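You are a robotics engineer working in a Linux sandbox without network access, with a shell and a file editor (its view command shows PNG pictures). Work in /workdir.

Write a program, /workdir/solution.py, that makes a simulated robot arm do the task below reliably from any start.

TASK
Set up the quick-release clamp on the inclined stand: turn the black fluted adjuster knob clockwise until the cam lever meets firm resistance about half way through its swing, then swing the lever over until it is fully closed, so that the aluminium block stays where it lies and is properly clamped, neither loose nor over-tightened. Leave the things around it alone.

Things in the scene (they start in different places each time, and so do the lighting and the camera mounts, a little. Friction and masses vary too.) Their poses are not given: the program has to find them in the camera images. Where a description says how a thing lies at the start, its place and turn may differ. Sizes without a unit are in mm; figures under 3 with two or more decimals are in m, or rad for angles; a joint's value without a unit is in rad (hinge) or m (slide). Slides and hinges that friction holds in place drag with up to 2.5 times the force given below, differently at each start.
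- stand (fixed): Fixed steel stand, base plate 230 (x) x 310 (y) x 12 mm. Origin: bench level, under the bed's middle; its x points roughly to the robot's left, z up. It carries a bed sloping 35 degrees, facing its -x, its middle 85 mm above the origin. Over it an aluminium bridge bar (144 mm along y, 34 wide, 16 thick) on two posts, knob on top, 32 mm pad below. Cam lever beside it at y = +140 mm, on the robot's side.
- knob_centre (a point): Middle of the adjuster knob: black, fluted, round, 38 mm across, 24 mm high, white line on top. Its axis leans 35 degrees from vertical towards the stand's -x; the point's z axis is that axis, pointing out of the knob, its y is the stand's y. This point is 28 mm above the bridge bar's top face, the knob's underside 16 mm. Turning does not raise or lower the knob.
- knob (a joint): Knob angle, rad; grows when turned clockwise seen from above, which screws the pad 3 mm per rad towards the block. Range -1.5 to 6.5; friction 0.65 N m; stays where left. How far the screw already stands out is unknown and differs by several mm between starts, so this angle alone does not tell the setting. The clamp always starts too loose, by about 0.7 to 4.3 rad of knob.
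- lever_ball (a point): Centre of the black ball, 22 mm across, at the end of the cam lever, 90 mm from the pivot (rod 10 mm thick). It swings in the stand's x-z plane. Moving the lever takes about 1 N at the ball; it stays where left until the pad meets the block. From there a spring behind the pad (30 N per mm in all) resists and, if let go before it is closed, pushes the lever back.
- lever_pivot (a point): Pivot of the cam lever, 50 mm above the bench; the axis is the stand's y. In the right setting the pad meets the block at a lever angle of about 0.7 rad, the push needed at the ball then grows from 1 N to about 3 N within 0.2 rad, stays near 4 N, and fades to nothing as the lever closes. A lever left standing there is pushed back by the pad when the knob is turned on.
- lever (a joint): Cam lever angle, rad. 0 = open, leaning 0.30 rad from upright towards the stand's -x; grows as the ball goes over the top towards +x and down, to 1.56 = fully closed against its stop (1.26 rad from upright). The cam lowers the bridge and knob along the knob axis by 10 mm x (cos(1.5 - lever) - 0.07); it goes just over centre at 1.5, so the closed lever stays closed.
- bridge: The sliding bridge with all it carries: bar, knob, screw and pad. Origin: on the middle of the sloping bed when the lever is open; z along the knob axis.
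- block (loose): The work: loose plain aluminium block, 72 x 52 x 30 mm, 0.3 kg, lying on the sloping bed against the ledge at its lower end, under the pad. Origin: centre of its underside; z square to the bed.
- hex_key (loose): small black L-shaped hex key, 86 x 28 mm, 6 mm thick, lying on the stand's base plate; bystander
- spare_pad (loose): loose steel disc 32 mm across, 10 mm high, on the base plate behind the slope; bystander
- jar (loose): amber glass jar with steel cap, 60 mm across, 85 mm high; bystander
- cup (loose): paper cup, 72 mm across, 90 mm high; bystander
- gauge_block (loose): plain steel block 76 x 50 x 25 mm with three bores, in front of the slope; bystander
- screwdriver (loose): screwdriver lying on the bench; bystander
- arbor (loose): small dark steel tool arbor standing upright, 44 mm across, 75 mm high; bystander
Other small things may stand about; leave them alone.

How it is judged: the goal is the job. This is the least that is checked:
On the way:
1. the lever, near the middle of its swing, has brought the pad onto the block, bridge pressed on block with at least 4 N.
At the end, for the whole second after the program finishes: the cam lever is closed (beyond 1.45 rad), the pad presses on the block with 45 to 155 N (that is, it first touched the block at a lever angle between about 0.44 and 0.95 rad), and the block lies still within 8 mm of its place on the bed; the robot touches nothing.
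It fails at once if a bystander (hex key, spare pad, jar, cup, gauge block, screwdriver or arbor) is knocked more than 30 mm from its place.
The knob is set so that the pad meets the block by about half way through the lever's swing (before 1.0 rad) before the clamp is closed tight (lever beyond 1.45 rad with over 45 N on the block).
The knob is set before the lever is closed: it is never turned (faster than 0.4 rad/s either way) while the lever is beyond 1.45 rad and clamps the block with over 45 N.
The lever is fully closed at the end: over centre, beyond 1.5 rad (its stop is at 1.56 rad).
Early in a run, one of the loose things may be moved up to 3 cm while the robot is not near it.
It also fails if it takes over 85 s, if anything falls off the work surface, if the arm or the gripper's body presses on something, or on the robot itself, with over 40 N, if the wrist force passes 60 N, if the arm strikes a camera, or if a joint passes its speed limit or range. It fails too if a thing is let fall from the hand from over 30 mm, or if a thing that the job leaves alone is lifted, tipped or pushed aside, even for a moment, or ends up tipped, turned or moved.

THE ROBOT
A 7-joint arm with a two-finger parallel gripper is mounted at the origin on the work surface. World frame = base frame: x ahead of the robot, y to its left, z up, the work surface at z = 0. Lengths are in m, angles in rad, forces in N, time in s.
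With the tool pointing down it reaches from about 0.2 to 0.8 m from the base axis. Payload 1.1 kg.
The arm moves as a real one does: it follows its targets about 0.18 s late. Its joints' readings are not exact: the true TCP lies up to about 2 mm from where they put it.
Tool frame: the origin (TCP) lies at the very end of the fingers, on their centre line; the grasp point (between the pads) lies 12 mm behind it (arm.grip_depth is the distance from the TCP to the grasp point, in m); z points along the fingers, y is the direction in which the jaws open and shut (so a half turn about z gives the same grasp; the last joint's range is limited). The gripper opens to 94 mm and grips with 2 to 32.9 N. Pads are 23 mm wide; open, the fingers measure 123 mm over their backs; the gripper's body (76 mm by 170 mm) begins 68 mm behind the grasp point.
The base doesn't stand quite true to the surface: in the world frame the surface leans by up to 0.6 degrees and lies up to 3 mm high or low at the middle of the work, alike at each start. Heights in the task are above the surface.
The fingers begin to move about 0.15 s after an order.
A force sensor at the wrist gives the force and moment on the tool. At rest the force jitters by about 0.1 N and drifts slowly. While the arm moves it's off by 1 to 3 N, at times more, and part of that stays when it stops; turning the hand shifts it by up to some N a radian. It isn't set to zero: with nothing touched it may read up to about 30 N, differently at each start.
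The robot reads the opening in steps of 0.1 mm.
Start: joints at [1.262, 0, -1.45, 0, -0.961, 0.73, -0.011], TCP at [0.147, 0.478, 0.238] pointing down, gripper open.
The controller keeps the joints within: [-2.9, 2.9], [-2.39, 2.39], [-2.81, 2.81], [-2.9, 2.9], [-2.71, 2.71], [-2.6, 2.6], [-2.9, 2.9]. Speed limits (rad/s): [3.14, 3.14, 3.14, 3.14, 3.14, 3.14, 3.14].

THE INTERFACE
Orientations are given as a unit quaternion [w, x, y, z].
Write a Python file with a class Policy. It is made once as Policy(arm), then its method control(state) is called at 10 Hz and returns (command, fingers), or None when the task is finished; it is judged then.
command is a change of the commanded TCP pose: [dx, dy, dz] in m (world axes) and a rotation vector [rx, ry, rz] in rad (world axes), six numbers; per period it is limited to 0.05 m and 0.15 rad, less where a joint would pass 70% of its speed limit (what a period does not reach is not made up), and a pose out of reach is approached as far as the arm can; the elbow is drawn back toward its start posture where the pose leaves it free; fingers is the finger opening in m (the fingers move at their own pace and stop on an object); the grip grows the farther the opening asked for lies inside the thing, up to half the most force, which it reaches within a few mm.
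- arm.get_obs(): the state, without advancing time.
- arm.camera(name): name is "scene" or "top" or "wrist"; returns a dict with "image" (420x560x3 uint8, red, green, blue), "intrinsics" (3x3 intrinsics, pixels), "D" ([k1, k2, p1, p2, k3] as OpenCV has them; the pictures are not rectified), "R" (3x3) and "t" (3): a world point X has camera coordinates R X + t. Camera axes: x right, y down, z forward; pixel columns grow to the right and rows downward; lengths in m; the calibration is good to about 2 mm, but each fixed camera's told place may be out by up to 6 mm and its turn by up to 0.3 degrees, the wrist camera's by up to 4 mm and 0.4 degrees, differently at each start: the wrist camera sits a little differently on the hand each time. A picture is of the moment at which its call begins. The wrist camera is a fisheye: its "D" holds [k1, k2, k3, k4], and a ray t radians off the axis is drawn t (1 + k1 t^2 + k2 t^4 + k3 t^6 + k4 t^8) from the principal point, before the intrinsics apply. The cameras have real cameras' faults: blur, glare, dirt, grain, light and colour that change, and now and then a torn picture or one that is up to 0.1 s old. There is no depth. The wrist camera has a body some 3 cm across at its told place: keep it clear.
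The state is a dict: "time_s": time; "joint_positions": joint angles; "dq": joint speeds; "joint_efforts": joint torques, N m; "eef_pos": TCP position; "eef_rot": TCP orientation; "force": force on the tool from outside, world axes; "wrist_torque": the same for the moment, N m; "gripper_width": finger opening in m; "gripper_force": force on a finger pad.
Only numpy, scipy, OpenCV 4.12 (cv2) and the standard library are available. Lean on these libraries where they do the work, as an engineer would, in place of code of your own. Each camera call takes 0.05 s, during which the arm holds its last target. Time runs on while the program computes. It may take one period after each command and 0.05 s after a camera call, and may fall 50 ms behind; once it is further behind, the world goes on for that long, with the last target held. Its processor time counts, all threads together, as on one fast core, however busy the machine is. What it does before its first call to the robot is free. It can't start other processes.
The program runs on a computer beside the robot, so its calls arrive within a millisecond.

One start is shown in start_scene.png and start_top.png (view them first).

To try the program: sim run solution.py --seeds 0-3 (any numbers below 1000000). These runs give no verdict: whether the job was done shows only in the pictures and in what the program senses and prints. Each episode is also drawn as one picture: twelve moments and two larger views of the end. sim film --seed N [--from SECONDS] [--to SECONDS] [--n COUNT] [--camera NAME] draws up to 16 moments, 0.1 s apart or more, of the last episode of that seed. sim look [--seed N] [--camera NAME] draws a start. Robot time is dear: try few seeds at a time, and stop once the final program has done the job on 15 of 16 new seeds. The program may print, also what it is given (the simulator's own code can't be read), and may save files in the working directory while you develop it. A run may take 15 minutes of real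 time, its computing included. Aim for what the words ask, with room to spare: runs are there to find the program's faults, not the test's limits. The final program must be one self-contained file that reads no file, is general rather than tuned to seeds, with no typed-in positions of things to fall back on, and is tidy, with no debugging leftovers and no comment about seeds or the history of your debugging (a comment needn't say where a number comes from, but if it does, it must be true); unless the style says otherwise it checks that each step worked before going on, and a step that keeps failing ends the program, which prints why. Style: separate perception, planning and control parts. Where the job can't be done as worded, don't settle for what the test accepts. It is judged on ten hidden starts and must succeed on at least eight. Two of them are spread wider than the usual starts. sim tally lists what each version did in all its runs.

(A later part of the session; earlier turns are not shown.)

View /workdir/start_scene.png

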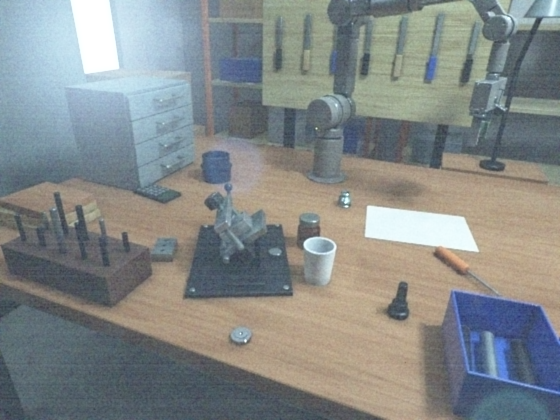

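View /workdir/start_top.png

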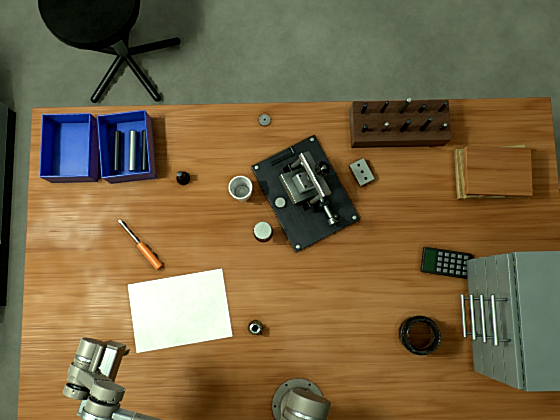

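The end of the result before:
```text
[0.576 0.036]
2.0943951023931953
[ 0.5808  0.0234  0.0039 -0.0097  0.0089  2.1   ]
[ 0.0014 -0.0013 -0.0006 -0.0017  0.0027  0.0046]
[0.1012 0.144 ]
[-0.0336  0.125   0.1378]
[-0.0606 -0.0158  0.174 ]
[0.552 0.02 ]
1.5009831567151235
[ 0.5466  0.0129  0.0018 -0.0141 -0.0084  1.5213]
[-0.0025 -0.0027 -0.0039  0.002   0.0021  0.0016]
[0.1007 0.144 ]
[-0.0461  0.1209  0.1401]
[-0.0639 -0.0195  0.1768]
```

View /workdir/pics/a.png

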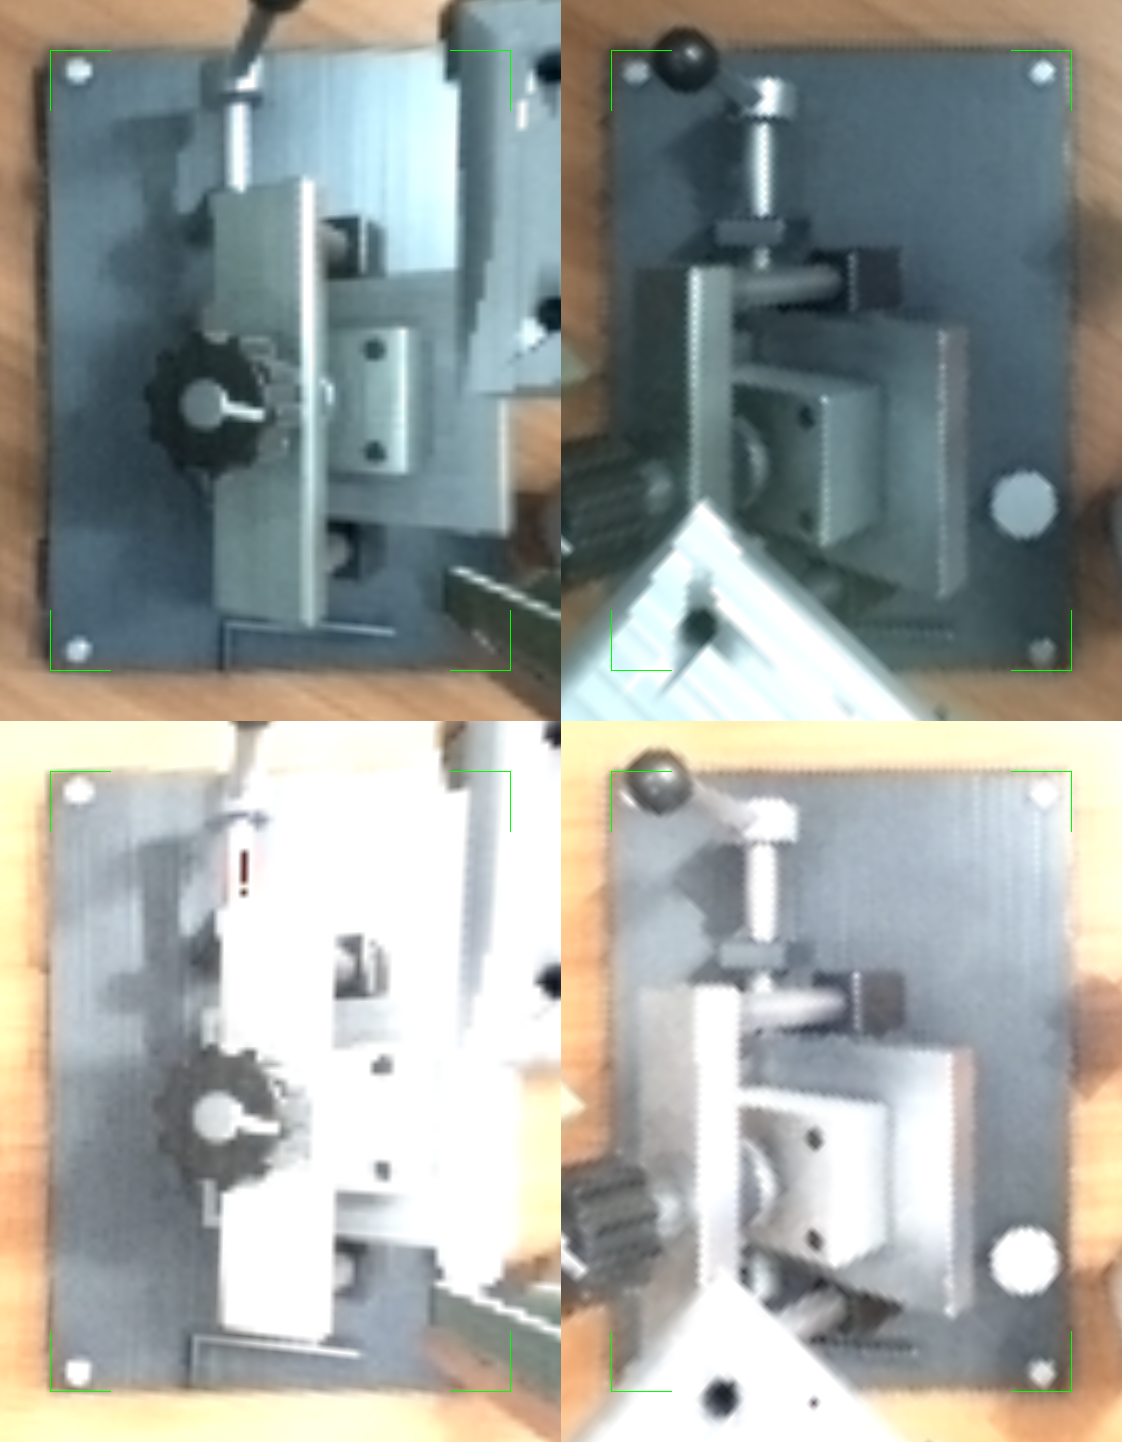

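```bash
cd /workdir; cat > solution.py <<'E'
"""Sets and closes the quick-release clamp on the inclined stand."""
import cv2
import numpy as np
from scipy.optimize import least_squares
from scipy.spatial.transform import Rotation

X, Y, Z = np.eye(3)


class Failure(Exception):
    """A step did not work and the job cannot go on."""


def unit(v):
    return v / np.linalg.norm(v, axis=-1, keepdims=True)


# ----------------------------------------------------------------------------
# The stand's shape, in its own frame (m, rad)
# ----------------------------------------------------------------------------

PLATE_HALF = np.array([0.115, 0.155])
PLATE_MIDDLE = np.array([0.0, 0.0175, 0.012])
SCREWS = PLATE_MIDDLE + [[i * 0.101, j * 0.144, 0.002] for i in (-1, 1) for j in (-1, 1)]
SCREW_RADIUS = 0.0065
SLOPE = np.radians(35)
KNOB_AXIS = np.array([-np.sin(SLOPE), 0.0, np.cos(SLOPE)])
BED_MIDDLE = np.array([0.0, 0.0, 0.085])
KNOB_HEIGHT = 0.097     # knob centre over the bed, lever open
KNOB_TOP = 0.012        # top face over the knob centre
KNOB_WIDTH = 0.038
HUB_RADIUS = 0.006      # the bright disc on the knob's top face
SCREW_LEAD = 0.003      # pad travel per radian of knob
PIVOT = np.array([-0.018, 0.140, 0.050])
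LEVER_LENGTH = 0.090
LEVER_LEAN = 0.30
LEVER_STOP = 1.56
BALL_RADIUS = 0.011


def cam_drop(lever):
    """How far the cam has lowered the bridge."""
    return 0.010 * (np.cos(1.5 - lever) - 0.07)


def knob_centre(lever):
    return BED_MIDDLE + (KNOB_HEIGHT - cam_drop(lever)) * KNOB_AXIS


def ball_centre(lever):
    lean = np.asarray(lever)[..., None] - LEVER_LEAN
    return PIVOT + LEVER_LENGTH * (np.sin(lean) * X + np.cos(lean) * Z)


def ball_heading(lever):
    """The way the ball moves as the lever closes."""
    lean = lever - LEVER_LEAN
    return np.cos(lean) * X - np.sin(lean) * Z


class Stand:
    """The stand's pose in the world."""

    def __init__(self, origin, rotation):
        self.origin, self.rotation = origin, rotation
        self.matrix = rotation.as_matrix()

    def direction(self, local):
        return local @ self.matrix.T

    def point(self, local):
        return self.origin + self.direction(local)


# ----------------------------------------------------------------------------
# Perception
# ----------------------------------------------------------------------------

class View:
    """One picture with its calibration."""

    def __init__(self, shot):
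        self.shot = shot
        self.R, self.t = np.asarray(shot["R"]), np.asarray(shot["t"])
        self.K, self.D = np.asarray(shot["intrinsics"]), np.asarray(shot["D"], float)
        self.colour = shot["image"].astype(np.float32)
        self.grey = self.colour.mean(axis=2)

    def correct_mount(self, mount):
        """Applies a turn (mount[:3]) and a shift (mount[3:]) to the told camera pose."""
        turn = cv2.Rodrigues(mount[:3])[0]
        self.R, self.t = turn @ self.shot["R"], turn @ self.shot["t"] + mount[3:]

    @property
    def position(self):
        return -self.R.T @ self.t

    def project(self, points):
        local = (points.reshape(-1, 3) @ self.R.T + self.t)[None]
        model = cv2.fisheye if len(self.D) == 4 else cv2
        pixels = model.projectPoints(local, np.zeros(3), np.zeros(3), self.K, self.D)[0]
        return pixels.reshape(points.shape[:-1] + (2,))

    def sample(self, image, points):
        """The image's values at a two-dimensional array of world points."""
        return cv2.remap(image, self.project(points).astype(np.float32), None, cv2.INTER_LINEAR)


def square_grid(half_cells, step):
    line = np.arange(-half_cells, half_cells + 1) * step
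    return np.meshgrid(line, line)


def plane_axes(normal):
    first = unit(np.cross(normal, X))
    return first, unit(np.cross(normal, first))


def find_plate(view):
    """Rough stand pose from the top camera: a colourless rectangle on the wooden bench."""
    step, middle = 0.005, np.array([0.55, 0.0, PLATE_MIDDLE[2]])
    u, v = square_grid(100, step)
    bench = view.sample(view.colour, middle + u[..., None] * X + v[..., None] * Y)
    bench = cv2.GaussianBlur(bench, (0, 0), 0.8)
    wood = np.clip((bench[..., 0] - bench[..., 2]) / (bench.sum(axis=2) + 60), 0, 0.15)
    a, b = square_grid(44, step)
    best_score, best = 0.0, None
    for yaw in np.radians(np.arange(10, 171, 2)):
        cos, sin = np.cos(yaw), np.sin(yaw)
        outside = np.maximum(abs(a * cos + b * sin) - PLATE_HALF[0],
                             abs(b * cos - a * sin) - PLATE_HALF[1])
        rim = np.clip(outside / step, -1, 1) * (abs(outside) < 0.02)
        rim /= np.where(rim > 0, rim[rim > 0].sum(), -rim[rim < 0].sum())
        match = cv2.matchTemplate(wood, rim.astype(np.float32), cv2.TM_CCORR)
        _, score, _, cell = cv2.minMaxLoc(match)
        if score > best_score:
            shift = (np.array(cell) - (len(match) - 1) / 2) * step
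            rotation = Rotation.from_rotvec(yaw * Z)
            best_score = score
            best = Stand(middle + np.r_[shift, 0] - rotation.apply(PLATE_MIDDLE), rotation)
    return best if best_score > 0.06 else None


def find_bright_disc(view, centre, normal, radius, reach):
    """Pixel of a bright disc lying within reach of the given centre, or None."""
    step = 0.0005
    first, second = plane_axes(normal)
    half = int(1.6 * radius / step)
    disc = np.clip((radius - np.hypot(*square_grid(half, step))) / 0.001, -1, 1)
    u, v = square_grid(half + int(reach / step), step)
    patch = view.sample(view.grey, centre + u[..., None] * first + v[..., None] * second)
    match = cv2.matchTemplate(patch, disc.astype(np.float32), cv2.TM_CCOEFF_NORMED)
    _, score, _, cell = cv2.minMaxLoc(match)
    shift = (np.array(cell) - (len(match) - 1) / 2) * step
    return view.project(centre + shift[0] * first + shift[1] * second) if score > 0.65 else None


def ball_scores(view, centres):
    """For each world point, how well a dark ball there fits the picture (1 at best)."""
    sight = unit(centres - view.position)
    first, second = plane_axes(sight)
    angles = np.linspace(0, 2 * np.pi, 20, endpoint=False)[:, None]
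    spokes = np.cos(angles) * first[:, None] + np.sin(angles) * second[:, None]
    inner, outer = (view.sample(view.grey, centres[:, None] + (BALL_RADIUS + d) * spokes)
                    for d in (-0.002, 0.002))
    return np.tanh(2 * np.log((outer + 8) / (inner + 8))).mean(axis=1)


def find_ball(view, stand, low, high, reach):
    """Searches the ball's arc from lever angle low to high: (angle, pixel), or None."""
    angles = np.arange(low, high, 0.01)
    arc = stand.point(ball_centre(angles))
    across = unit(np.cross(np.gradient(arc, axis=0), arc - view.position))
    offsets = np.arange(-reach, reach + 1e-6, 0.001)
    centres = arc[:, None] + offsets[:, None] * across[:, None]
    scores = ball_scores(view, centres.reshape(-1, 3)).reshape(centres.shape[:2])
    i, j = np.unravel_index(cv2.GaussianBlur(scores, (3, 3), 0).argmax(), scores.shape)
    return (angles[i], view.project(centres[i, j]), scores[i, j]) if scores[i, j] > 0.4 else None


class Survey:
    """Fits the stand's pose, the lever's angle and the wrist camera's mount to wrist views.

    The marks are the plate's four screws, the knob's hub and the lever's ball. The
    parameters are: shift (3) and turn (3) from the rough pose, mount (6), lever angle.
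    """
    HUB, BALL = 4, 5
    SPREAD = np.array([0.02, 0.02, 0.003, 0.005, 0.005, 0.05] + [0.005] * 3 + [0.003] * 3 + [0.5])
    PIXEL_NOISE = 0.3

    def __init__(self, rough):
        self.rough = rough
        self.params = np.zeros(13)
        self.views = []
        self.sightings = []
        self.errors = np.zeros(0)

    @property
    def stand(self):
        return self._stand(self.params)

    @property
    def lever(self):
        return self.params[12]

    def corrected(self, view):
        view.correct_mount(self.params[6:12])
        return view

    def _stand(self, params):
        return Stand(self.rough.origin + params[:3],
                     Rotation.from_rotvec(params[3:6]) * self.rough.rotation)

    def _marks(self, params):
        hub = knob_centre(params[12]) + KNOB_TOP * KNOB_AXIS
        return self._stand(params).point(np.vstack([SCREWS, hub, ball_centre(params[12])]))

    def _sight(self, view, reach):
        """{mark: pixel} of the marks seen within reach of where they are expected."""
        stand, marks = self.stand, self._marks(self.params)
        self.corrected(view)
        seen = {i: find_bright_disc(view, marks[i], Z, SCREW_RADIUS, reach) for i in range(4)}
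        seen[self.HUB] = find_bright_disc(view, marks[self.HUB], stand.direction(KNOB_AXIS),
                                          HUB_RADIUS, reach)
        ball = find_ball(view, stand, -0.15, 0.5, reach)
        seen[self.BALL] = ball and ball[1]
        return {mark: pixel for mark, pixel in seen.items() if pixel is not None}

    def _misses(self, params):
        marks, misses = self._marks(params), [np.zeros((0, 2))]
        for view, seen in zip(self.views, self.sightings):
            if seen:
                view.correct_mount(params[6:12])
                misses.append(view.project(marks[list(seen)]) - list(seen.values()))
        return np.vstack(misses)

    def fit(self, reach):
        self.sightings = [self._sight(view, reach) for view in self.views]
        self.params = least_squares(
            lambda p: np.r_[self._misses(p).ravel() / self.PIXEL_NOISE, p / self.SPREAD],
            self.params, x_scale=self.SPREAD, loss="soft_l1" if reach > 0.006 else "cauchy",
            f_scale=2.0, max_nfev=25, ftol=1e-4).x
        self.errors = np.linalg.norm(self._misses(self.params), axis=1)


# ----------------------------------------------------------------------------
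# Planning: poses of the hand, as (position, rotation) in the world
# ----------------------------------------------------------------------------

FINGER_HALF_WIDTH = 0.0115


def hand_pose(stand, place, axis, roll):
    """Hand at a place on the stand, pointing against an axis in the stand's x-z plane.

    Roll grows clockwise seen from above; at -pi/2 the camera is on the stand's +x side.
    """
    x = np.cos(roll) * Y + np.sin(roll) * np.cross(Y, axis)
    local = Rotation.from_matrix(np.column_stack([x, np.cross(-axis, x), -axis]))
    return stand.point(place), stand.rotation * local


def lever_pose(stand, lever, lift=0.0):
    """Hand upright, with the leading edge of the fingertips behind the ball."""
    edge = ball_centre(lever) - BALL_RADIUS * ball_heading(lever)
    return hand_pose(stand, edge - FINGER_HALF_WIDTH * X + lift * Z, Z, -np.pi / 2)


def knob_pose(stand, lever, roll, lift):
    return hand_pose(stand, knob_centre(lever) + lift * KNOB_AXIS, KNOB_AXIS, roll)


# ----------------------------------------------------------------------------
# Control. Motions are generators that yield one command per period.
# ----------------------------------------------------------------------------

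PERIOD = 0.1


class Hand:
    def __init__(self, arm):
        self.arm = arm
        self.state = arm.get_obs()
        self.position, self.rotation = self.measured()
        self.opening = self.state["gripper_width"]

    def measured(self):
        return (np.array(self.state["eef_pos"]),
                Rotation.from_quat(np.roll(self.state["eef_rot"], -1)))

    def command(self, position, rotation):
        change = np.r_[position - self.position, (rotation * self.rotation.inv()).as_rotvec()]
        self.position, self.rotation = position, rotation
        return change, self.opening

    def hold(self, seconds):
        for _ in range(round(seconds / PERIOD)):
            yield self.command(self.position, self.rotation)

    def move(self, position, rotation, speed=0.3, turn_rate=1.2):
        start, start_rotation = self.position, self.rotation
        turn = (rotation * start_rotation.inv()).as_rotvec()
        seconds = max(np.linalg.norm(position - start) / speed, np.linalg.norm(turn) / turn_rate)
        for s in np.linspace(0, 1, 3 + int(1.5 * seconds / PERIOD))[1:]:
            s = s * s * (3 - 2 * s)
            yield self.command(start + s * (position - start),
                               Rotation.from_rotvec(s * turn) * start_rotation)
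E
cat > dev/e2.py <<'E'
import pickle
class Policy:
    def __init__(s,arm):
        s.arm=arm;s.h=Hand(arm);s.g=s.run();s.log=[];s.views=[];s.tag='';s.info={}
        s.name=f"{abs(s.h.state['force'][0]):.0f}_{abs(s.h.state['force'][1]):.0f}"
    def control(s,st):
        h=s.h;h.state=st;s.log.append(dict(st,cp=h.position,cR=h.rotation.as_quat(),tag=s.tag,cw=h.opening))
        try: return next(s.g)
        except StopIteration:
            pickle.dump(dict(log=s.log,views=s.views,info=s.info),open(f'/workdir/data/e2_{s.name}.pkl','wb'));print(s.name)
    def look(s,n='wrist'):
        sh=s.arm.camera(n);s.views.append(dict(wrist=sh,tag=s.tag,st=s.h.state));return View(sh)
    def run(s):
        np.set_printoptions(precision=4,suppress=True,linewidth=170)
        h=s.h
        stand=find_plate(View(s.arm.camera('top')));sv=Survey(stand)
        for pl,ax,roll in (([0,.09,.25],Z,0.),([-.06,.03,.23],Z,-1.57),(knob_centre(0)+.05*KNOB_AXIS,KNOB_AXIS,-2.1),([-.07,.09,.21],Z,-1.57)):
            yield from h.move(*hand_pose(sv.stand,np.array(pl),ax,roll));yield from h.hold(.5)
            sv.views.append(s.look());sv.fit(.015 if len(sv.views)<3 else .005)
            print(h.state['time_s'],sv.params,[list(x) for x in sv.sightings],sv.errors.round(1))
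        stand=sv.stand;s.info=dict(origin=stand.origin,rot=stand.rotation.as_quat(),params=sv.params)
        h.opening=.005
        yield from h.move(*lever_pose(stand,sv.lever-.15,.04));yield from h.hold(.5)
        yield from h.move(*lever_pose(stand,sv.lever-.15),speed=.1);yield from h.hold(.4)
        F0=h.state['force'];s.tag='lever'
        a0=sv.lever-.15
        for a1 in (.3,.55,.8,1.05):
            for a in np.linspace(a0,a1,8): yield h.command(*lever_pose(stand,a))
            a0=a1;yield from h.hold(.5)
            print(a1,find_ball(sv.corrected(s.look()),stand,0,1.6,.006),(h.state['force']-F0)@stand.matrix)
        yield from h.move(*lever_pose(stand,.9,.05));h.opening=.06;s.tag='go'
        yield from h.hold(.4);b=find_ball(sv.corrected(s.look()),stand,0,1.6,.006);print(b);lev=b[0]
        yield from h.move(*hand_pose(stand,np.array([-.03,.07,.22]),Z,-1.57))
        yield from h.move(*knob_pose(stand,lev,-2.1,.04));yield from h.hold(.4);s.look()
        off=np.zeros(3)
        for k in range(2):
            yield from h.move(*knob_pose(stand,lev,-2.1,-.012),speed=.1);yield from h.hold(.5)
            F0=h.state['force'];T0=h.state['wrist_torque'];s.tag='grip';s.look();h.opening=0.02
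            for i in range(62):
                roll=-2.1+np.clip(i-15,0,40)*.04
                F=h.state['force']-F0;R=h.measured()[1]
                if k==1 or np.linalg.norm(F)>20: off=off+np.clip(F*3e-5,-5e-4,5e-4)
                p,r=knob_pose(stand,lev,roll,-.012)
                if i%3==0:
                    b=find_ball(sv.corrected(s.look()),stand,0,1.6,.006)
                    print(f"{roll:.2f} q7 {h.state['joint_positions'][6]:.2f}",R.inv().apply(F).round(1),R.inv().apply(h.state['wrist_torque']-T0).round(2),round(h.state['gripper_width'],4),round(h.state['gripper_force'],1),(off*1e3).round(1),R.inv().apply((h.state['eef_pos']-h.position)*1e3).round(1),b and (round(b[0],2),round(b[2],2)))
                yield h.command(p+off,r)
            h.opening=.06;s.tag='open';yield from h.hold(.8);s.look()
        yield from h.move(*knob_pose(stand,lev,-.5,.04));yield from h.hold(.4);s.look()
E
cat solution.py dev/e2.py > dev/run.py; sim run dev/run.py --seeds 1
```

```text
seed 1: ran (43.23 s, 0.13 s of it while the program computed)
  peaks (forces smoothed over 0.04 s; joint_speed as a share of its limit): {'wrist_N': 16.1, 'joint_speed': 0.37}
  printed:
    3.7833 [ 0.002  -0.0139 -0.0002 -0.0008 -0.0002  0.004  -0.0004  0.0011  0.0003  0.0003  0.0001  0.0002  0.    ] [[0, 1, 2, 3]] [0.1 0.1 0.2 0.1]
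    6.4333 [ 0.0056 -0.0169  0.0003 -0.0019 -0.      0.0057 -0.0031 -0.0014 -0.0003 -0.0027  0.0012  0.      0.1322] [[0, 1, 2, 3], [0, 1, 2, 3, 5]] [0.1 0.  0.2 0.2 0.  0.4 0.1 0.4 0.2]
    8.1833 [ 0.0058 -0.0169  0.0033 -0.0024  0.0003  0.0051 -0.0028 -0.001  -0.0017 -0.0026  0.0006  0.0031  0.1381] [[0, 1, 2, 3], [0, 1, 2, 3, 5], [1, 2, 5]] [0.1 0.1 0.2 0.3 0.1 0.2 0.2 0.4 0.2 0.7 0.1 0.2]
    9.9333 [ 0.0055 -0.0169  0.0029 -0.0034  0.0004  0.0006 -0.0021 -0.0005 -0.0059 -0.0022  0.0009  0.0026  0.1318] [[0, 1, 2, 3], [0, 1, 2, 3, 5], [1, 2, 5], [1, 2, 3, 5]] [0.2 0.1 0.2 0.2 0.1 0.4 0.3 0.2 0.6 0.6 0.2 0.2 0.2 0.2 0.4 0. ]
    0.3 (np.float64(0.27), array([291.2675, 217.5589]), np.float32(0.87156934)) [-1.2118 -0.2528 -0.4993]
    0.55 (np.float64(0.5), array([292.0868, 218.6811]), np.float32(0.8822917)) [-0.9444 -0.3604 -0.0638]
    0.8 (np.float64(0.73), array([291.2187, 220.1027]), np.float32(0.8968158)) [-0.2794 -0.1019  1.0533]
    1.05 (np.float64(0.9500000000000001), array([291.0988, 222.6739]), np.float32(0.7497408)) [-0.4909 -0.4604  0.5894]
    (np.float64(0.9400000000000001), array([288.5311, 203.7914]), np.float32(0.8527211))
    -2.10 q7 -2.81 [0. 0. 0.] [0. 0. 0.] 0.06 0.0 [0. 0. 0.] [-0.4 -0.7 -0.6] (np.float64(0.87), np.float32(0.94))
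    -2.10 q7 -2.81 [ -1.8 -14.4  -0.8] [ 2.69 -0.37 -0.06] 0.038 7.2 [0. 0. 0.] [-0.3 -1.1 -0.6] (np.float64(0.87), np.float32(0.95))
    -2.10 q7 -2.81 [ 1.1 -1.2 -0.7] [ 0.13  0.23 -0.01] 0.0377 16.5 [0. 0. 0.] [-0.4 -1.4 -0.6] (np.float64(0.87), np.float32(0.95))
    -2.10 q7 -2.81 [ 0.6 -2.5 -0.6] [ 0.41  0.14 -0.  ] 0.0377 16.5 [0. 0. 0.] [-0.4 -1.4 -0.6] (np.float64(0.87), np.float32(0.95))
    -2.10 q7 -2.81 [ 0.6 -2.6 -0.6] [0.4  0.15 0.  ] 0.0377 16.5 [0. 0. 0.] [-0.4 -1.4 -0.6] (np.float64(0.87), np.float32(0.95))
    -2.10 q7 -2.81 [ 1.3 -3.  -0.5] [ 0.46  0.27 -0.01] 0.0377 16.5 [0. 0. 0.] [-0.4 -1.4 -0.6] (np.float64(0.87), np.float32(0.95))
    -1.98 q7 -2.79 [ 0.8 -4.4 -0.1] [ 0.77  0.22 -0.52] 0.0377 16.4 [0. 0. 0.] [-0.7 -1.4 -0.6] (np.float64(0.87), np.float32(0.91))
    -1.86 q7 -2.68 [-2.4 -7.7 -0.9] [ 1.46 -0.47 -0.58] 0.0377 16.4 [0. 0. 0.] [-2.9 -1.3 -0.6] (np.float64(0.88), np.float32(0.91))
    -1.74 q7 -2.56 [-7.3 -9.2 -1.6] [ 1.76 -1.4  -0.71] 0.0377 16.5 [0. 0. 0.] [-5.2 -1.3 -0.6] (np.float64(0.88), np.float32(0.9))
    -1.62 q7 -2.44 [ -9.7 -10.   -1.2] [ 1.87 -1.87 -0.81] 0.0377 16.5 [0. 0. 0.] [-6.1 -1.3 -0.6] (np.float64(0.89), np.float32(0.89))
    -1.50 q7 -2.33 [-8.8 -8.1 -1.7] [ 1.57 -1.81 -0.81] 0.0377 16.4 [0. 0. 0.] [-6.1 -1.3 -0.7] (np.float64(0.9), np.float32(0.89))
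    -1.38 q7 -2.21 [-8.3 -7.6 -1.2] [ 1.46 -1.74 -0.85] 0.0377 16.4 [0. 0. 0.] [-5.9 -1.3 -0.6] (np.float64(0.9), np.float32(0.88))
    -1.26 q7 -2.09 [-8.8 -8.3 -0.7] [ 1.52 -1.83 -0.86] 0.0377 16.4 [0. 0. 0.] [-5.5 -1.2 -0.7] (np.float64(0.91), np.float32(0.88))
    -1.14 q7 -1.97 [-8.1 -7.2 -1.1] [ 1.37 -1.72 -0.87] 0.0377 16.4 [0. 0. 0.] [-5.1 -1.1 -0.7] (np.float64(0.91), np.float32(0.84))
    -1.02 q7 -1.85 [-5.6 -5.8 -2. ] [ 1.11 -1.18 -0.9 ] 0.0377 16.4 [0. 0. 0.] [-4.8 -1.  -0.9] (np.float64(0.92), np.float32(0.76))
    -0.90 q7 -1.73 [-5.9 -5.8 -2.6] [ 1.09 -1.31 -0.88] 0.0377 16.4 [0. 0. 0.] [-4.6 -0.9 -0.8] (np.float64(0.92), np.float32(0.75))
    -0.78 q7 -1.61 [-6.6 -6.3 -0.5] [ 1.15 -1.58 -0.92] 0.0377 16.4 [0. 0. 0.] [-4.7 -0.8 -0.8] (np.float64(0.93), np.float32(0.73))
    -0.66 q7 -1.49 [-3.4 -6.3 -2.2] [ 1.02 -1.02 -0.93] 0.0377 16.4 [0. 0. 0.] [-4.5 -0.6 -0.7] (np.float64(0.93), np.float32(0.71))
    -0.54 q7 -1.37 [-2.5 -5.8 -3.1] [ 0.91 -0.96 -0.93] 0.0377 16.4 [0. 0. 0.] [-3.9 -0.5 -0.5] (np.float64(0.94), np.float32(0.72))
    -0.50 q7 -1.25 [-5.7 -7.   0.6] [ 1.1  -1.37 -0.96] 0.0377 16.5 [0. 0. 0.] [-4.1 -0.3 -0.6] (np.float64(0.94), np.float32(0.71))
    -0.50 q7 -1.22 [-4.3 -6.9  0.1] [ 1.12 -1.19 -1.  ] 0.0377 16.4 [0. 0. 0.] [-4.  -0.3 -0.6] (np.float64(0.94), np.float32(0.76))
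    -2.10 q7 -2.81 [0. 0. 0.] [0. 0. 0.] 0.06 0.0 [0. 0. 0.] [-0.5 -0.7 -0.5] (np.float64(0.87), np.float32(0.95))
    -2.10 q7 -2.81 [ -1.4 -12.   -0.6] [ 2.39 -0.32 -0.05] 0.038 6.9 [0.2 0.3 0.1] [-0.4 -1.1 -0.5] (np.float64(0.87), np.float32(0.95))
    -2.10 q7 -2.81 [-0.5 -1.2  1. ] [ 0.11 -0.14 -0.03] 0.0377 16.5 [0.1 0.4 0.1] [-0.4 -1.  -0.6] (np.float64(0.87), np.float32(0.95))
    -2.10 q7 -2.81 [-0.4 -1.3  1.3] [ 0.12 -0.13 -0.04] 0.0377 16.5 [0.1 0.6 0.1] [-0.3 -0.8 -0.7] (np.float64(0.87), np.float32(0.95))
    -2.10 q7 -2.81 [-0.6 -1.1  1.1] [ 0.12 -0.15 -0.06] 0.0377 16.5 [0.1 0.7 0. ] [-0.2 -0.7 -0.8] (np.float64(0.87), np.float32(0.95))
    -2.10 q7 -2.81 [-1.  -2.7  1.3] [ 0.39 -0.23 -0.11] 0.0377 16.5 [0.1 0.9 0. ] [-0.2 -0.6 -1. ] (np.float64(0.87), np.float32(0.94))
    -1.98 q7 -2.79 [-2.3 -4.8  1.5] [ 0.83 -0.48 -0.58] 0.0377 16.5 [0.1 1.3 0.1] [-0.4 -0.4 -1.1] (np.float64(0.87), np.float32(0.91))
    -1.86 q7 -2.68 [-10.4 -11.7  -3.6] [ 2.1  -1.85 -0.67] 0.0377 16.4 [0.2 2.3 0.8] [-1.9  0.4 -1.1] (np.float64(0.88), np.float32(0.9))
    -1.74 q7 -2.56 [-2.8 -2.8  4.2] [ 0.56 -0.6  -0.7 ] 0.0377 16.4 [0.2 2.9 1.1] [-0.3  0.8 -1. ] (np.float64(0.88), np.float32(0.89))
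    -1.62 q7 -2.44 [-0.9 -1.2 -2. ] [ 0.21 -0.34 -0.71] 0.0377 16.5 [0.2 3.1 1.2] [ 2.   0.7 -1. ] (np.float64(0.89), np.float32(0.89))
    -1.50 q7 -2.32 [-4.7 -3.5 -0.8] [ 0.7  -1.07 -0.75] 0.0377 16.4 [0.3 3.4 1.5] [ 1.6  0.7 -0.8] (np.float64(0.9), np.float32(0.87))
    -1.38 q7 -2.20 [ 0.4 -0.3 -0.7] [ 0.18 -0.22 -0.71] 0.0377 16.4 [0.4 3.3 1.6] [ 2.7  0.4 -0.7] (np.float64(0.91), np.float32(0.86))
    -1.26 q7 -2.08 [-0.3 -1.5  0.6] [ 0.27 -0.24 -0.84] 0.0377 16.4 [0.5 3.4 1.6] [ 2.9  0.1 -0.6] (np.float64(0.91), np.float32(0.88))
    -1.14 q7 -1.96 [-0.2 -1.7  0.5] [ 0.25 -0.3  -0.78] 0.0377 16.4 [0.6 3.5 1.6] [ 3.1 -0.1 -0.6] (np.float64(0.92), np.float32(0.85))
    -1.02 q7 -1.84 [ 1.2 -0.8 -0.6] [ 0.08 -0.07 -0.82] 0.0377 16.5 [0.7 3.4 1.6] [ 2.3 -0.3 -0.6] (np.float64(0.92), np.float32(0.76))
    -0.90 q7 -1.72 [ 1.6 -1.5  0.3] [ 0.12 -0.04 -0.91] 0.0377 16.4 [0.8 3.3 1.5] [ 2.3 -0.6 -0.6] (np.float64(0.92), np.float32(0.75))
    -0.78 q7 -1.60 [ 1.2 -1.2  0.7] [ 0.12 -0.08 -0.86] 0.0377 16.5 [0.8 3.2 1.4] [ 2.2 -0.7 -0.5] (np.float64(0.93), np.float32(0.74))
    -0.66 q7 -1.48 [ 1.7 -0.9 -0.3] [ 0.1  -0.06 -0.92] 0.0377 16.5 [0.9 3.1 1.3] [ 1.9 -0.9 -0.6] (np.float64(0.93), np.float32(0.74))
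    -0.54 q7 -1.36 [ 0.9 -1.  -0. ] [ 0.17 -0.25 -0.95] 0.0377 16.4 [0.9 3.  1.2] [ 0.8 -1.1 -0.6] (np.float64(0.94), np.float32(0.73))
    -0.50 q7 -1.24 [ 1.8 -2.2 -0.2] [ 0.22 -0.14 -0.95] 0.0377 16.4 [1.  2.8 1.1] [ 0.6 -1.2 -0.6] (np.float64(0.94), np.float32(0.71))
    -0.50 q7 -1.21 [ 2.8 -5.6  0.8] [ 0.89  0.05 -0.89] 0.0377 16.4 [1.2 2.6 0.7] [ 0.1 -0.8 -0.7] (np.float64(0.94), np.float32(0.77))
    2_14
seed 1 drawn, picture: /workdir/pics/film_11_1.png
1 run
```

```bash
cd /workdir; cat > dev/m4.py <<'E'
import sys;sys.path.insert(0,'.')
from solution import *
import pickle
d=pickle.load(open(sys.argv[1],'rb'));V=d['views'];I=d['info']
print(len(V),[(i,v['tag']) for i,v in enumerate(V) if i==0 or v['tag']!=V[i-1]['tag']])
idx=eval(sys.argv[2])
L=[cv2.resize(V[i]['wrist']['image'][140:300,190:370],None,fx=2.7,fy=2.7,interpolation=cv2.INTER_CUBIC) for i in idx]
while len(L)%4:L.append(L[0]*0)
cv2.imwrite('pics/a.png',np.vstack([np.hstack(L[i:i+4]) for i in range(0,len(L),4)])[...,::-1])
E
python3 dev/m4.py data/e2_2_14.pkl "[2,4,7,8,9,10,14,22,31,32,33,-1]"
```

View /workdir/pics/a.png

```text
57 [(0, ''), (4, 'lever'), (8, 'go'), (10, 'grip'), (32, 'open'), (33, 'grip'), (55, 'open')]
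```

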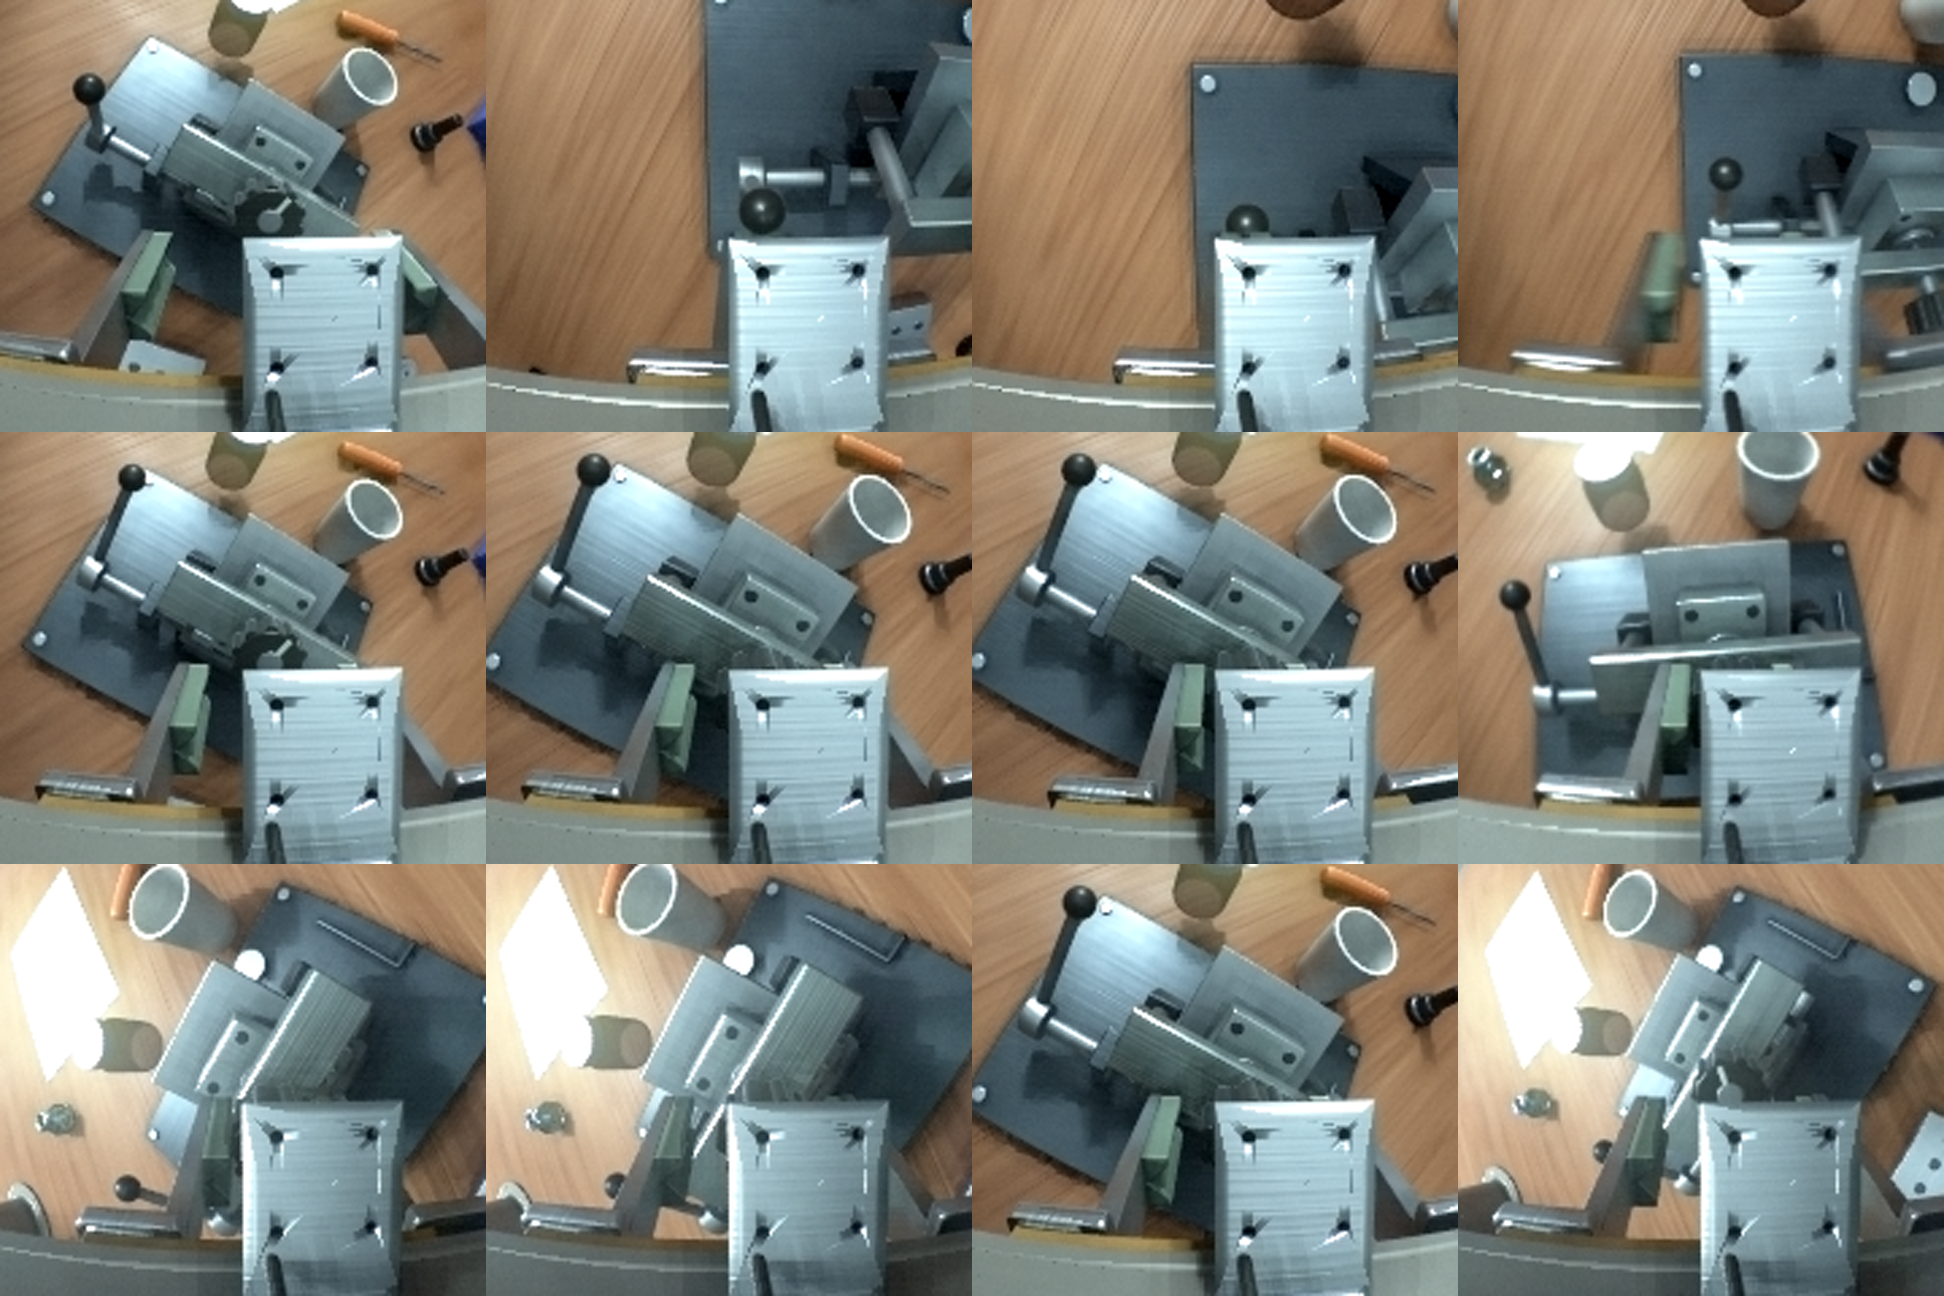

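```bash
cd /workdir; cat > dev/m5.py <<'E'
import sys;sys.path.insert(0,'.')
from solution import *
import pickle
np.set_printoptions(precision=2,suppress=True,linewidth=170)
d=pickle.load(open(sys.argv[1],'rb'));V=d['views'];I=d['info']
st=Stand(I['origin'],Rotation.from_quat(I['rot']))
L=[]
for i,lev in eval(sys.argv[2]):
    v=View(V[i]['wrist']);v.correct_mount(I['params'][6:12])
    u,w=square_grid(150,.0002)
    P=knob_centre(lev)+KNOB_TOP*KNOB_AXIS+u[...,None]*np.cross(Y,KNOB_AXIS)-w[...,None]*Y
    im=v.sample(v.colour,st.point(P));im=np.clip(im*1.6,0,255).astype(np.uint8);cv2.circle(im,(150,150),95,(0,255,0));cv2.circle(im,(150,150),1,(255,0,0));L.append(im)
cv2.imwrite('pics/a.png',np.hstack(L)[...,::-1])
if len(sys.argv)>3:
  for k,l in enumerate(d['log']):
    if l['tag']=='open' or (k+4<len(d['log']) and d['log'][k+4]['tag']=='open'):
        R=Rotation.from_quat(l['eef_rot'],scalar_first=True)
        print(round(l['time_s'],1),l['tag'],l['joint_positions'][6].round(2),R.inv().apply(l['wrist_torque'])[2].round(2),l['joint_efforts'][6].round(2),round(l['gripper_width'],4),round(l['gripper_force'],1))
E
python3 dev/m5.py data/e2_2_14.pkl "[(0,.13),(1,.13),(2,.13),(9,.9),(-1,.9)]" 1
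```

View /workdir/pics/a.png

```bash
cd /workdir; sim film --seed 1 --from 18 --to 43 --n 8 --camera top
```

```text
29.0 grip -1.23 -0.93 0.95 0.0377 16.4
29.1 grip -1.22 -0.9 0.94 0.0377 16.4
29.3 grip -1.22 -0.89 0.94 0.0377 16.4
29.4 grip -1.22 -0.9 0.93 0.0377 16.4
29.5 open -1.22 -0.9 0.95 0.0377 16.4
29.6 open -1.22 -0.24 0.2 0.0421 0.0
29.7 open -1.22 -0.24 0.13 0.0566 0.0
29.8 open -1.22 -0.22 0.06 0.0596 0.0
29.9 open -1.22 -0.23 -0.0 0.06 0.0
30.0 open -1.22 -0.23 -0.07 0.06 0.0
30.1 open -1.22 -0.24 -0.12 0.06 0.0
30.2 open -1.22 -0.22 -0.18 0.06 0.0
30.3 open -1.22 -0.23 -0.23 0.06 0.0
30.4 open -1.22 -0.23 -0.23 0.06 0.0
30.5 open -1.24 -0.22 -0.25 0.06 0.0
30.6 open -1.28 -0.23 -0.23 0.06 0.0
30.7 open -1.33 -0.21 -0.25 0.06 0.0
30.8 open -1.39 -0.2 -0.26 0.06 0.0
30.9 open -1.46 -0.2 -0.26 0.06 0.0
31.0 open -1.55 -0.19 -0.25 0.06 0.0
31.1 open -1.64 -0.16 -0.26 0.06 0.0
31.2 open -1.74 -0.15 -0.26 0.06 0.0
31.3 open -1.84 -0.12 -0.28 0.06 0.0
31.4 open -1.95 -0.1 -0.27 0.06 0.0
31.5 open -2.05 -0.06 -0.27 0.06 0.0
31.6 open -2.16 -0.05 -0.26 0.06 0.0
31.7 open -2.26 -0.02 -0.26 0.06 0.0
31.8 open -2.36 -0.0 -0.26 0.06 0.0
31.9 open -2.46 0.01 -0.27 0.06 0.0
32.0 open -2.55 0.04 -0.26 0.06 0.0
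32.1 open -2.62 0.06 -0.25 0.06 0.0
32.2 open -2.69 0.08 -0.23 0.06 0.0
32.3 open -2.74 0.08 -0.23 0.06 0.0
32.4 open -2.78 0.09 -0.21 0.06 0.0
32.5 open -2.8 0.1 -0.21 0.06 0.0
32.6 open -2.81 0.11 -0.22 0.06 0.0
32.7 open -2.81 0.1 -0.2 0.06 0.0
32.8 open -2.81 0.1 -0.22 0.06 0.0
32.9 open -2.81 0.1 -0.2 0.06 0.0
39.9 grip -1.21 -0.77 0.77 0.0377 16.4
40.0 grip -1.21 -0.78 0.83 0.0377 16.4
40.1 grip -1.21 -0.77 0.8 0.0377 16.5
40.2 grip -1.21 -0.79 0.79 0.0377 16.5
40.3 open -1.21 -0.78 0.79 0.0377 16.5
40.4 open -1.21 -0.23 0.14 0.0421 0.0
40.5 open -1.21 -0.23 -0.14 0.0566 0.0
40.6 open -1.21 -0.22 -0.21 0.0596 0.0
40.7 open -1.21 -0.22 -0.21 0.06 0.0
40.8 open -1.21 -0.23 -0.21 0.06 0.0
40.9 open -1.21 -0.23 -0.2 0.06 0.0
41.0 open -1.21 -0.22 -0.22 0.06 0.0
41.2 open -1.21 -0.24 -0.17 0.06 0.0
41.3 open -1.21 -0.22 0.1 0.06 0.0
41.4 open -1.21 -0.24 0.22 0.06 0.0
41.5 open -1.2 -0.22 0.2 0.06 0.0
41.6 open -1.2 -0.23 0.21 0.06 0.0
41.7 open -1.2 -0.22 0.22 0.06 0.0
41.8 open -1.2 -0.22 0.2 0.06 0.0
41.9 open -1.2 -0.24 0.21 0.06 0.0
```

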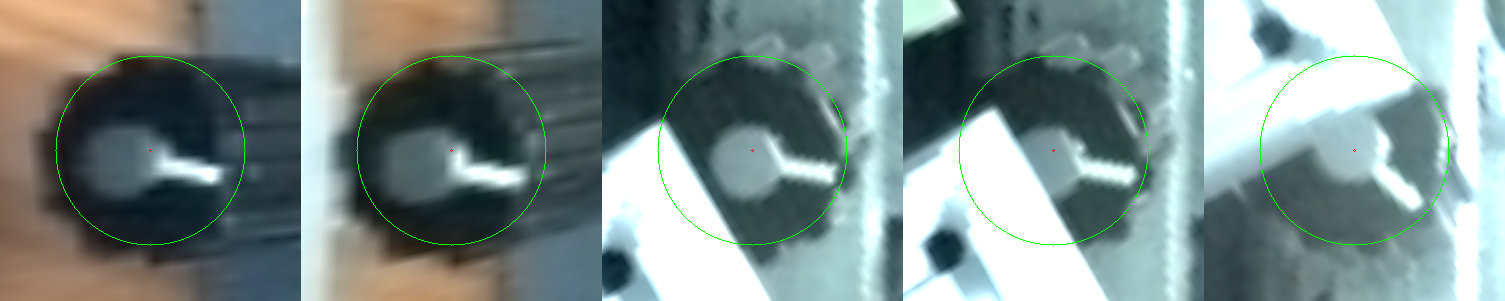

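```text
picture: /workdir/pics/part_0_1.png
```

```bash
cd /workdir; cat > dev/ba2.py <<'E'
import sys;sys.path.insert(0,'.')
from solution import *
import solution as S,pickle
np.set_printoptions(precision=4,suppress=True,linewidth=170)
def ring(view,c,n,r,reach):
    a,b=plane_axes(n);u,v=square_grid(int(reach/.0005),.0005)
    C=(c+u[...,None]*a+v[...,None]*b).reshape(-1,3)
    t=np.linspace(0,2*np.pi,20,endpoint=False)[:,None];sp=np.cos(t)*a+np.sin(t)*b
    i,o=(view.sample(view.grey,C[:,None]+(r+d)*sp) for d in(-.0015,.0015))
    s=cv2.GaussianBlur(np.tanh(2*np.log((i+8)/(o+8))).mean(1).reshape(u.shape),(0,0),1.5).ravel()
    return view.project(C[s.argmax()]) if s.max()>.4 else None
runs=[]
for f in ('data/e1_2_14.pkl','data/e1_7_15.pkl'):
    d=pickle.load(open(f,'rb'));x=pickle.load(open(f+'.x','rb'));R=Rotation.from_rotvec([0,0,x[5]])
    runs.append(dict(st=Stand(x[:3]-R.apply([0,.0175,0]),R),V=[(View(v['wrist']),0) for v in d['views']],m=x[6:12],lev=[.1,0,0,0,0,0]))
d=pickle.load(open('data/e2_2_14.pkl','rb'));I=d['info']
runs.append(dict(st=Stand(I['origin'],Rotation.from_quat(I['rot'])),V=[(View(d['views'][i]['wrist']),g) for i,g in [(0,0),(1,0),(2,0),(3,0),(4,1),(5,2),(6,3),(8,4),(9,4),(10,4),(31,4),(33,4),(56,4)]],m=I['params'][6:12],lev=[.13,.27,.5,.73,.92,0]))
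x=np.r_[.101,.0175,.112,-.018,.014, np.concatenate([np.r_[np.zeros(6),r['m'],r['lev']] for r in runs])]
def marks(x,k,g):
    p=x[5+18*k:23+18*k];st=Stand(runs[k]['st'].origin+p[:3],Rotation.from_rotvec(p[3:6])*runs[k]['st'].rotation);l=p[12+g]
    P=[[i*x[0],x[1]+j*.144,x[4]] for i in(-1,1) for j in(-1,1)]+[BED_MIDDLE+(x[2]-cam_drop(l))*KNOB_AXIS,ball_centre(l)+[x[3]-PIVOT[0],0,0]]
    return st,st.point(np.array(P)),p
for it in range(3):
    obs=[]
    for k,r in enumerate(runs):
        for v,g in r['V']:
            st,P,p=marks(x,k,g);v.correct_mount(p[6:12]);o={}
            for m in range(6):
                uv=v.project(P[m])
                if uv[1]>222 and 270<uv[0]<345 or uv[1]>270: continue
                if m<4: q=find_bright_disc(v,P[m],Z,.0065,.006)
                elif m==4:q=ring(v,P[m],st.direction(KNOB_AXIS),.007,.008)
                else:
                    q=find_ball(v,st,p[12+g]-.15,p[12+g]+.15,.006);q=q and q[1]
                if q is not None:o[m]=q
            if o:obs.append((k,v,g,o))
    def res(x):
        out=[]
        for k,v,g,o in obs:
            st,P,p=marks(x,k,g);v.correct_mount(p[6:12]);out.append((v.project(P[list(o)])-list(o.values())).ravel()/.3)
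        for k in range(3):p=x[5+18*k:23+18*k];out+=[p[6:9]/.005,p[9:12]/.003,p[12:]*.01,p[3:5]/.01]
        return np.concatenate(out+[[(x[4]-.014)/.002]])
    r=least_squares(res,x,loss='cauchy',f_scale=2,x_scale=.01,max_nfev=30);x=r.x
    print(x[:5])
print(np.sqrt(np.diag(np.linalg.inv(r.jac.T@r.jac)))[:5])
for k in range(3):
    st,P,p=marks(x,k,0);print(st.origin,st.matrix[:,2],p[6:])
for k,v,g,o in obs:
    st,P,p=marks(x,k,g);v.correct_mount(p[6:12]);print(k,g,{m:round(float(np.linalg.norm(v.project(P[m])-q)),1) for m,q in o.items()})
E
python3 dev/ba2.py
```

```text
[ 0.101   0.0167  0.1131 -0.0311  0.0131]
[ 0.1009  0.0164  0.1126 -0.0269  0.0134]
[ 0.101   0.0168  0.1129 -0.0291  0.013 ]
[0.0001 0.0004 0.0005 0.0007 0.0005]
[0.5951 0.0319 0.0044] [0.0064 0.0098 0.9999] [-0.0029  0.0011 -0.0027 -0.0026  0.0012  0.0034  0.2479  0.     -0.     -0.     -0.     -0.    ]
[0.5638 0.0122 0.0038] [0.0032 0.0086 1.    ] [-0.0012 -0.0015  0.0019  0.0013  0.0025  0.0025  0.1227  0.      0.     -0.      0.      0.    ]
[0.5953 0.0325 0.0037] [0.0059 0.0095 0.9999] [-0.0006 -0.0028 -0.0079 -0.0011  0.0022  0.0027  0.2535  0.3876  0.6185  0.8472  1.0701  0.    ]
0 0 {0: 0.1, 2: 0.2, 3: 0.2, 4: 0.5}
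0 0 {0: 0.1, 1: 0.0, 4: 0.4, 5: 0.2}
0 0 {0: 0.2, 1: 0.1, 3: 0.2, 4: 0.6, 5: 0.4}
0 0 {0: 0.1, 1: 0.2, 2: 0.0, 4: 0.3}
0 0 {0: 0.1, 2: 0.2, 3: 0.1, 5: 0.1}
0 0 {2: 0.2, 3: 0.2, 5: 0.2}
0 0 {1: 0.4, 2: 0.5, 3: 0.4, 4: 0.9, 5: 0.2}
0 0 {1: 0.2, 2: 0.4, 3: 0.4, 4: 0.3, 5: 0.3}
0 0 {1: 0.5, 2: 0.3, 3: 0.6, 4: 0.2, 5: 0.2}
0 0 {0: 0.2, 2: 0.1}
0 0 {0: 0.3, 1: 0.3, 2: 0.2, 4: 0.2, 5: 1.0}
0 0 {0: 0.3, 1: 0.1, 3: 0.3, 4: 0.2, 5: 0.7}
1 0 {0: 0.2, 2: 0.4, 4: 1.0}
1 0 {0: 0.3, 1: 0.0, 4: 0.3, 5: 0.3}
1 0 {0: 0.1, 1: 0.2, 4: 0.6, 5: 0.5}
1 0 {0: 0.1, 1: 0.2, 2: 0.1, 4: 0.4}
1 0 {0: 0.1, 2: 0.2, 3: 0.1, 5: 0.2}
1 0 {1: 0.3, 2: 0.2, 3: 0.2, 5: 0.1}
1 0 {2: 0.4, 3: 0.0, 4: 1.8, 5: 0.2}
1 0 {1: 0.1, 2: 0.4, 4: 0.3, 5: 0.4}
1 0 {1: 0.2, 2: 0.5, 4: 0.2, 5: 0.1}
1 0 {0: 0.4, 2: 0.2}
1 0 {0: 0.4, 2: 0.1}
1 0 {0: 0.4, 4: 0.8, 5: 0.8}
2 0 {0: 0.2, 1: 0.3, 2: 0.2, 3: 0.4, 4: 0.8}
2 0 {0: 0.2, 1: 0.3, 2: 0.3, 3: 0.2, 4: 0.3, 5: 0.3}
2 0 {1: 0.1, 2: 0.2, 4: 0.8, 5: 0.8}
2 0 {1: 0.2, 2: 0.3, 3: 0.2, 4: 0.7, 5: 0.7}
2 1 {3: 0.5, 5: 0.2}
2 2 {3: 0.3, 5: 0.0}
2 3 {3: 0.4, 5: 0.1}
2 4 {2: 0.3, 3: 0.4, 5: 0.2}
2 4 {1: 0.1, 2: 0.2, 5: 1.0}
2 4 {1: 0.2, 2: 0.2, 5: 0.6}
2 4 {0: 0.2, 2: 0.3, 3: 0.1, 5: 0.5}
2 4 {1: 0.2, 2: 0.2, 5: 0.6}
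2 4 {0: 0.3, 2: 0.3, 3: 0.2, 5: 0.2}
```

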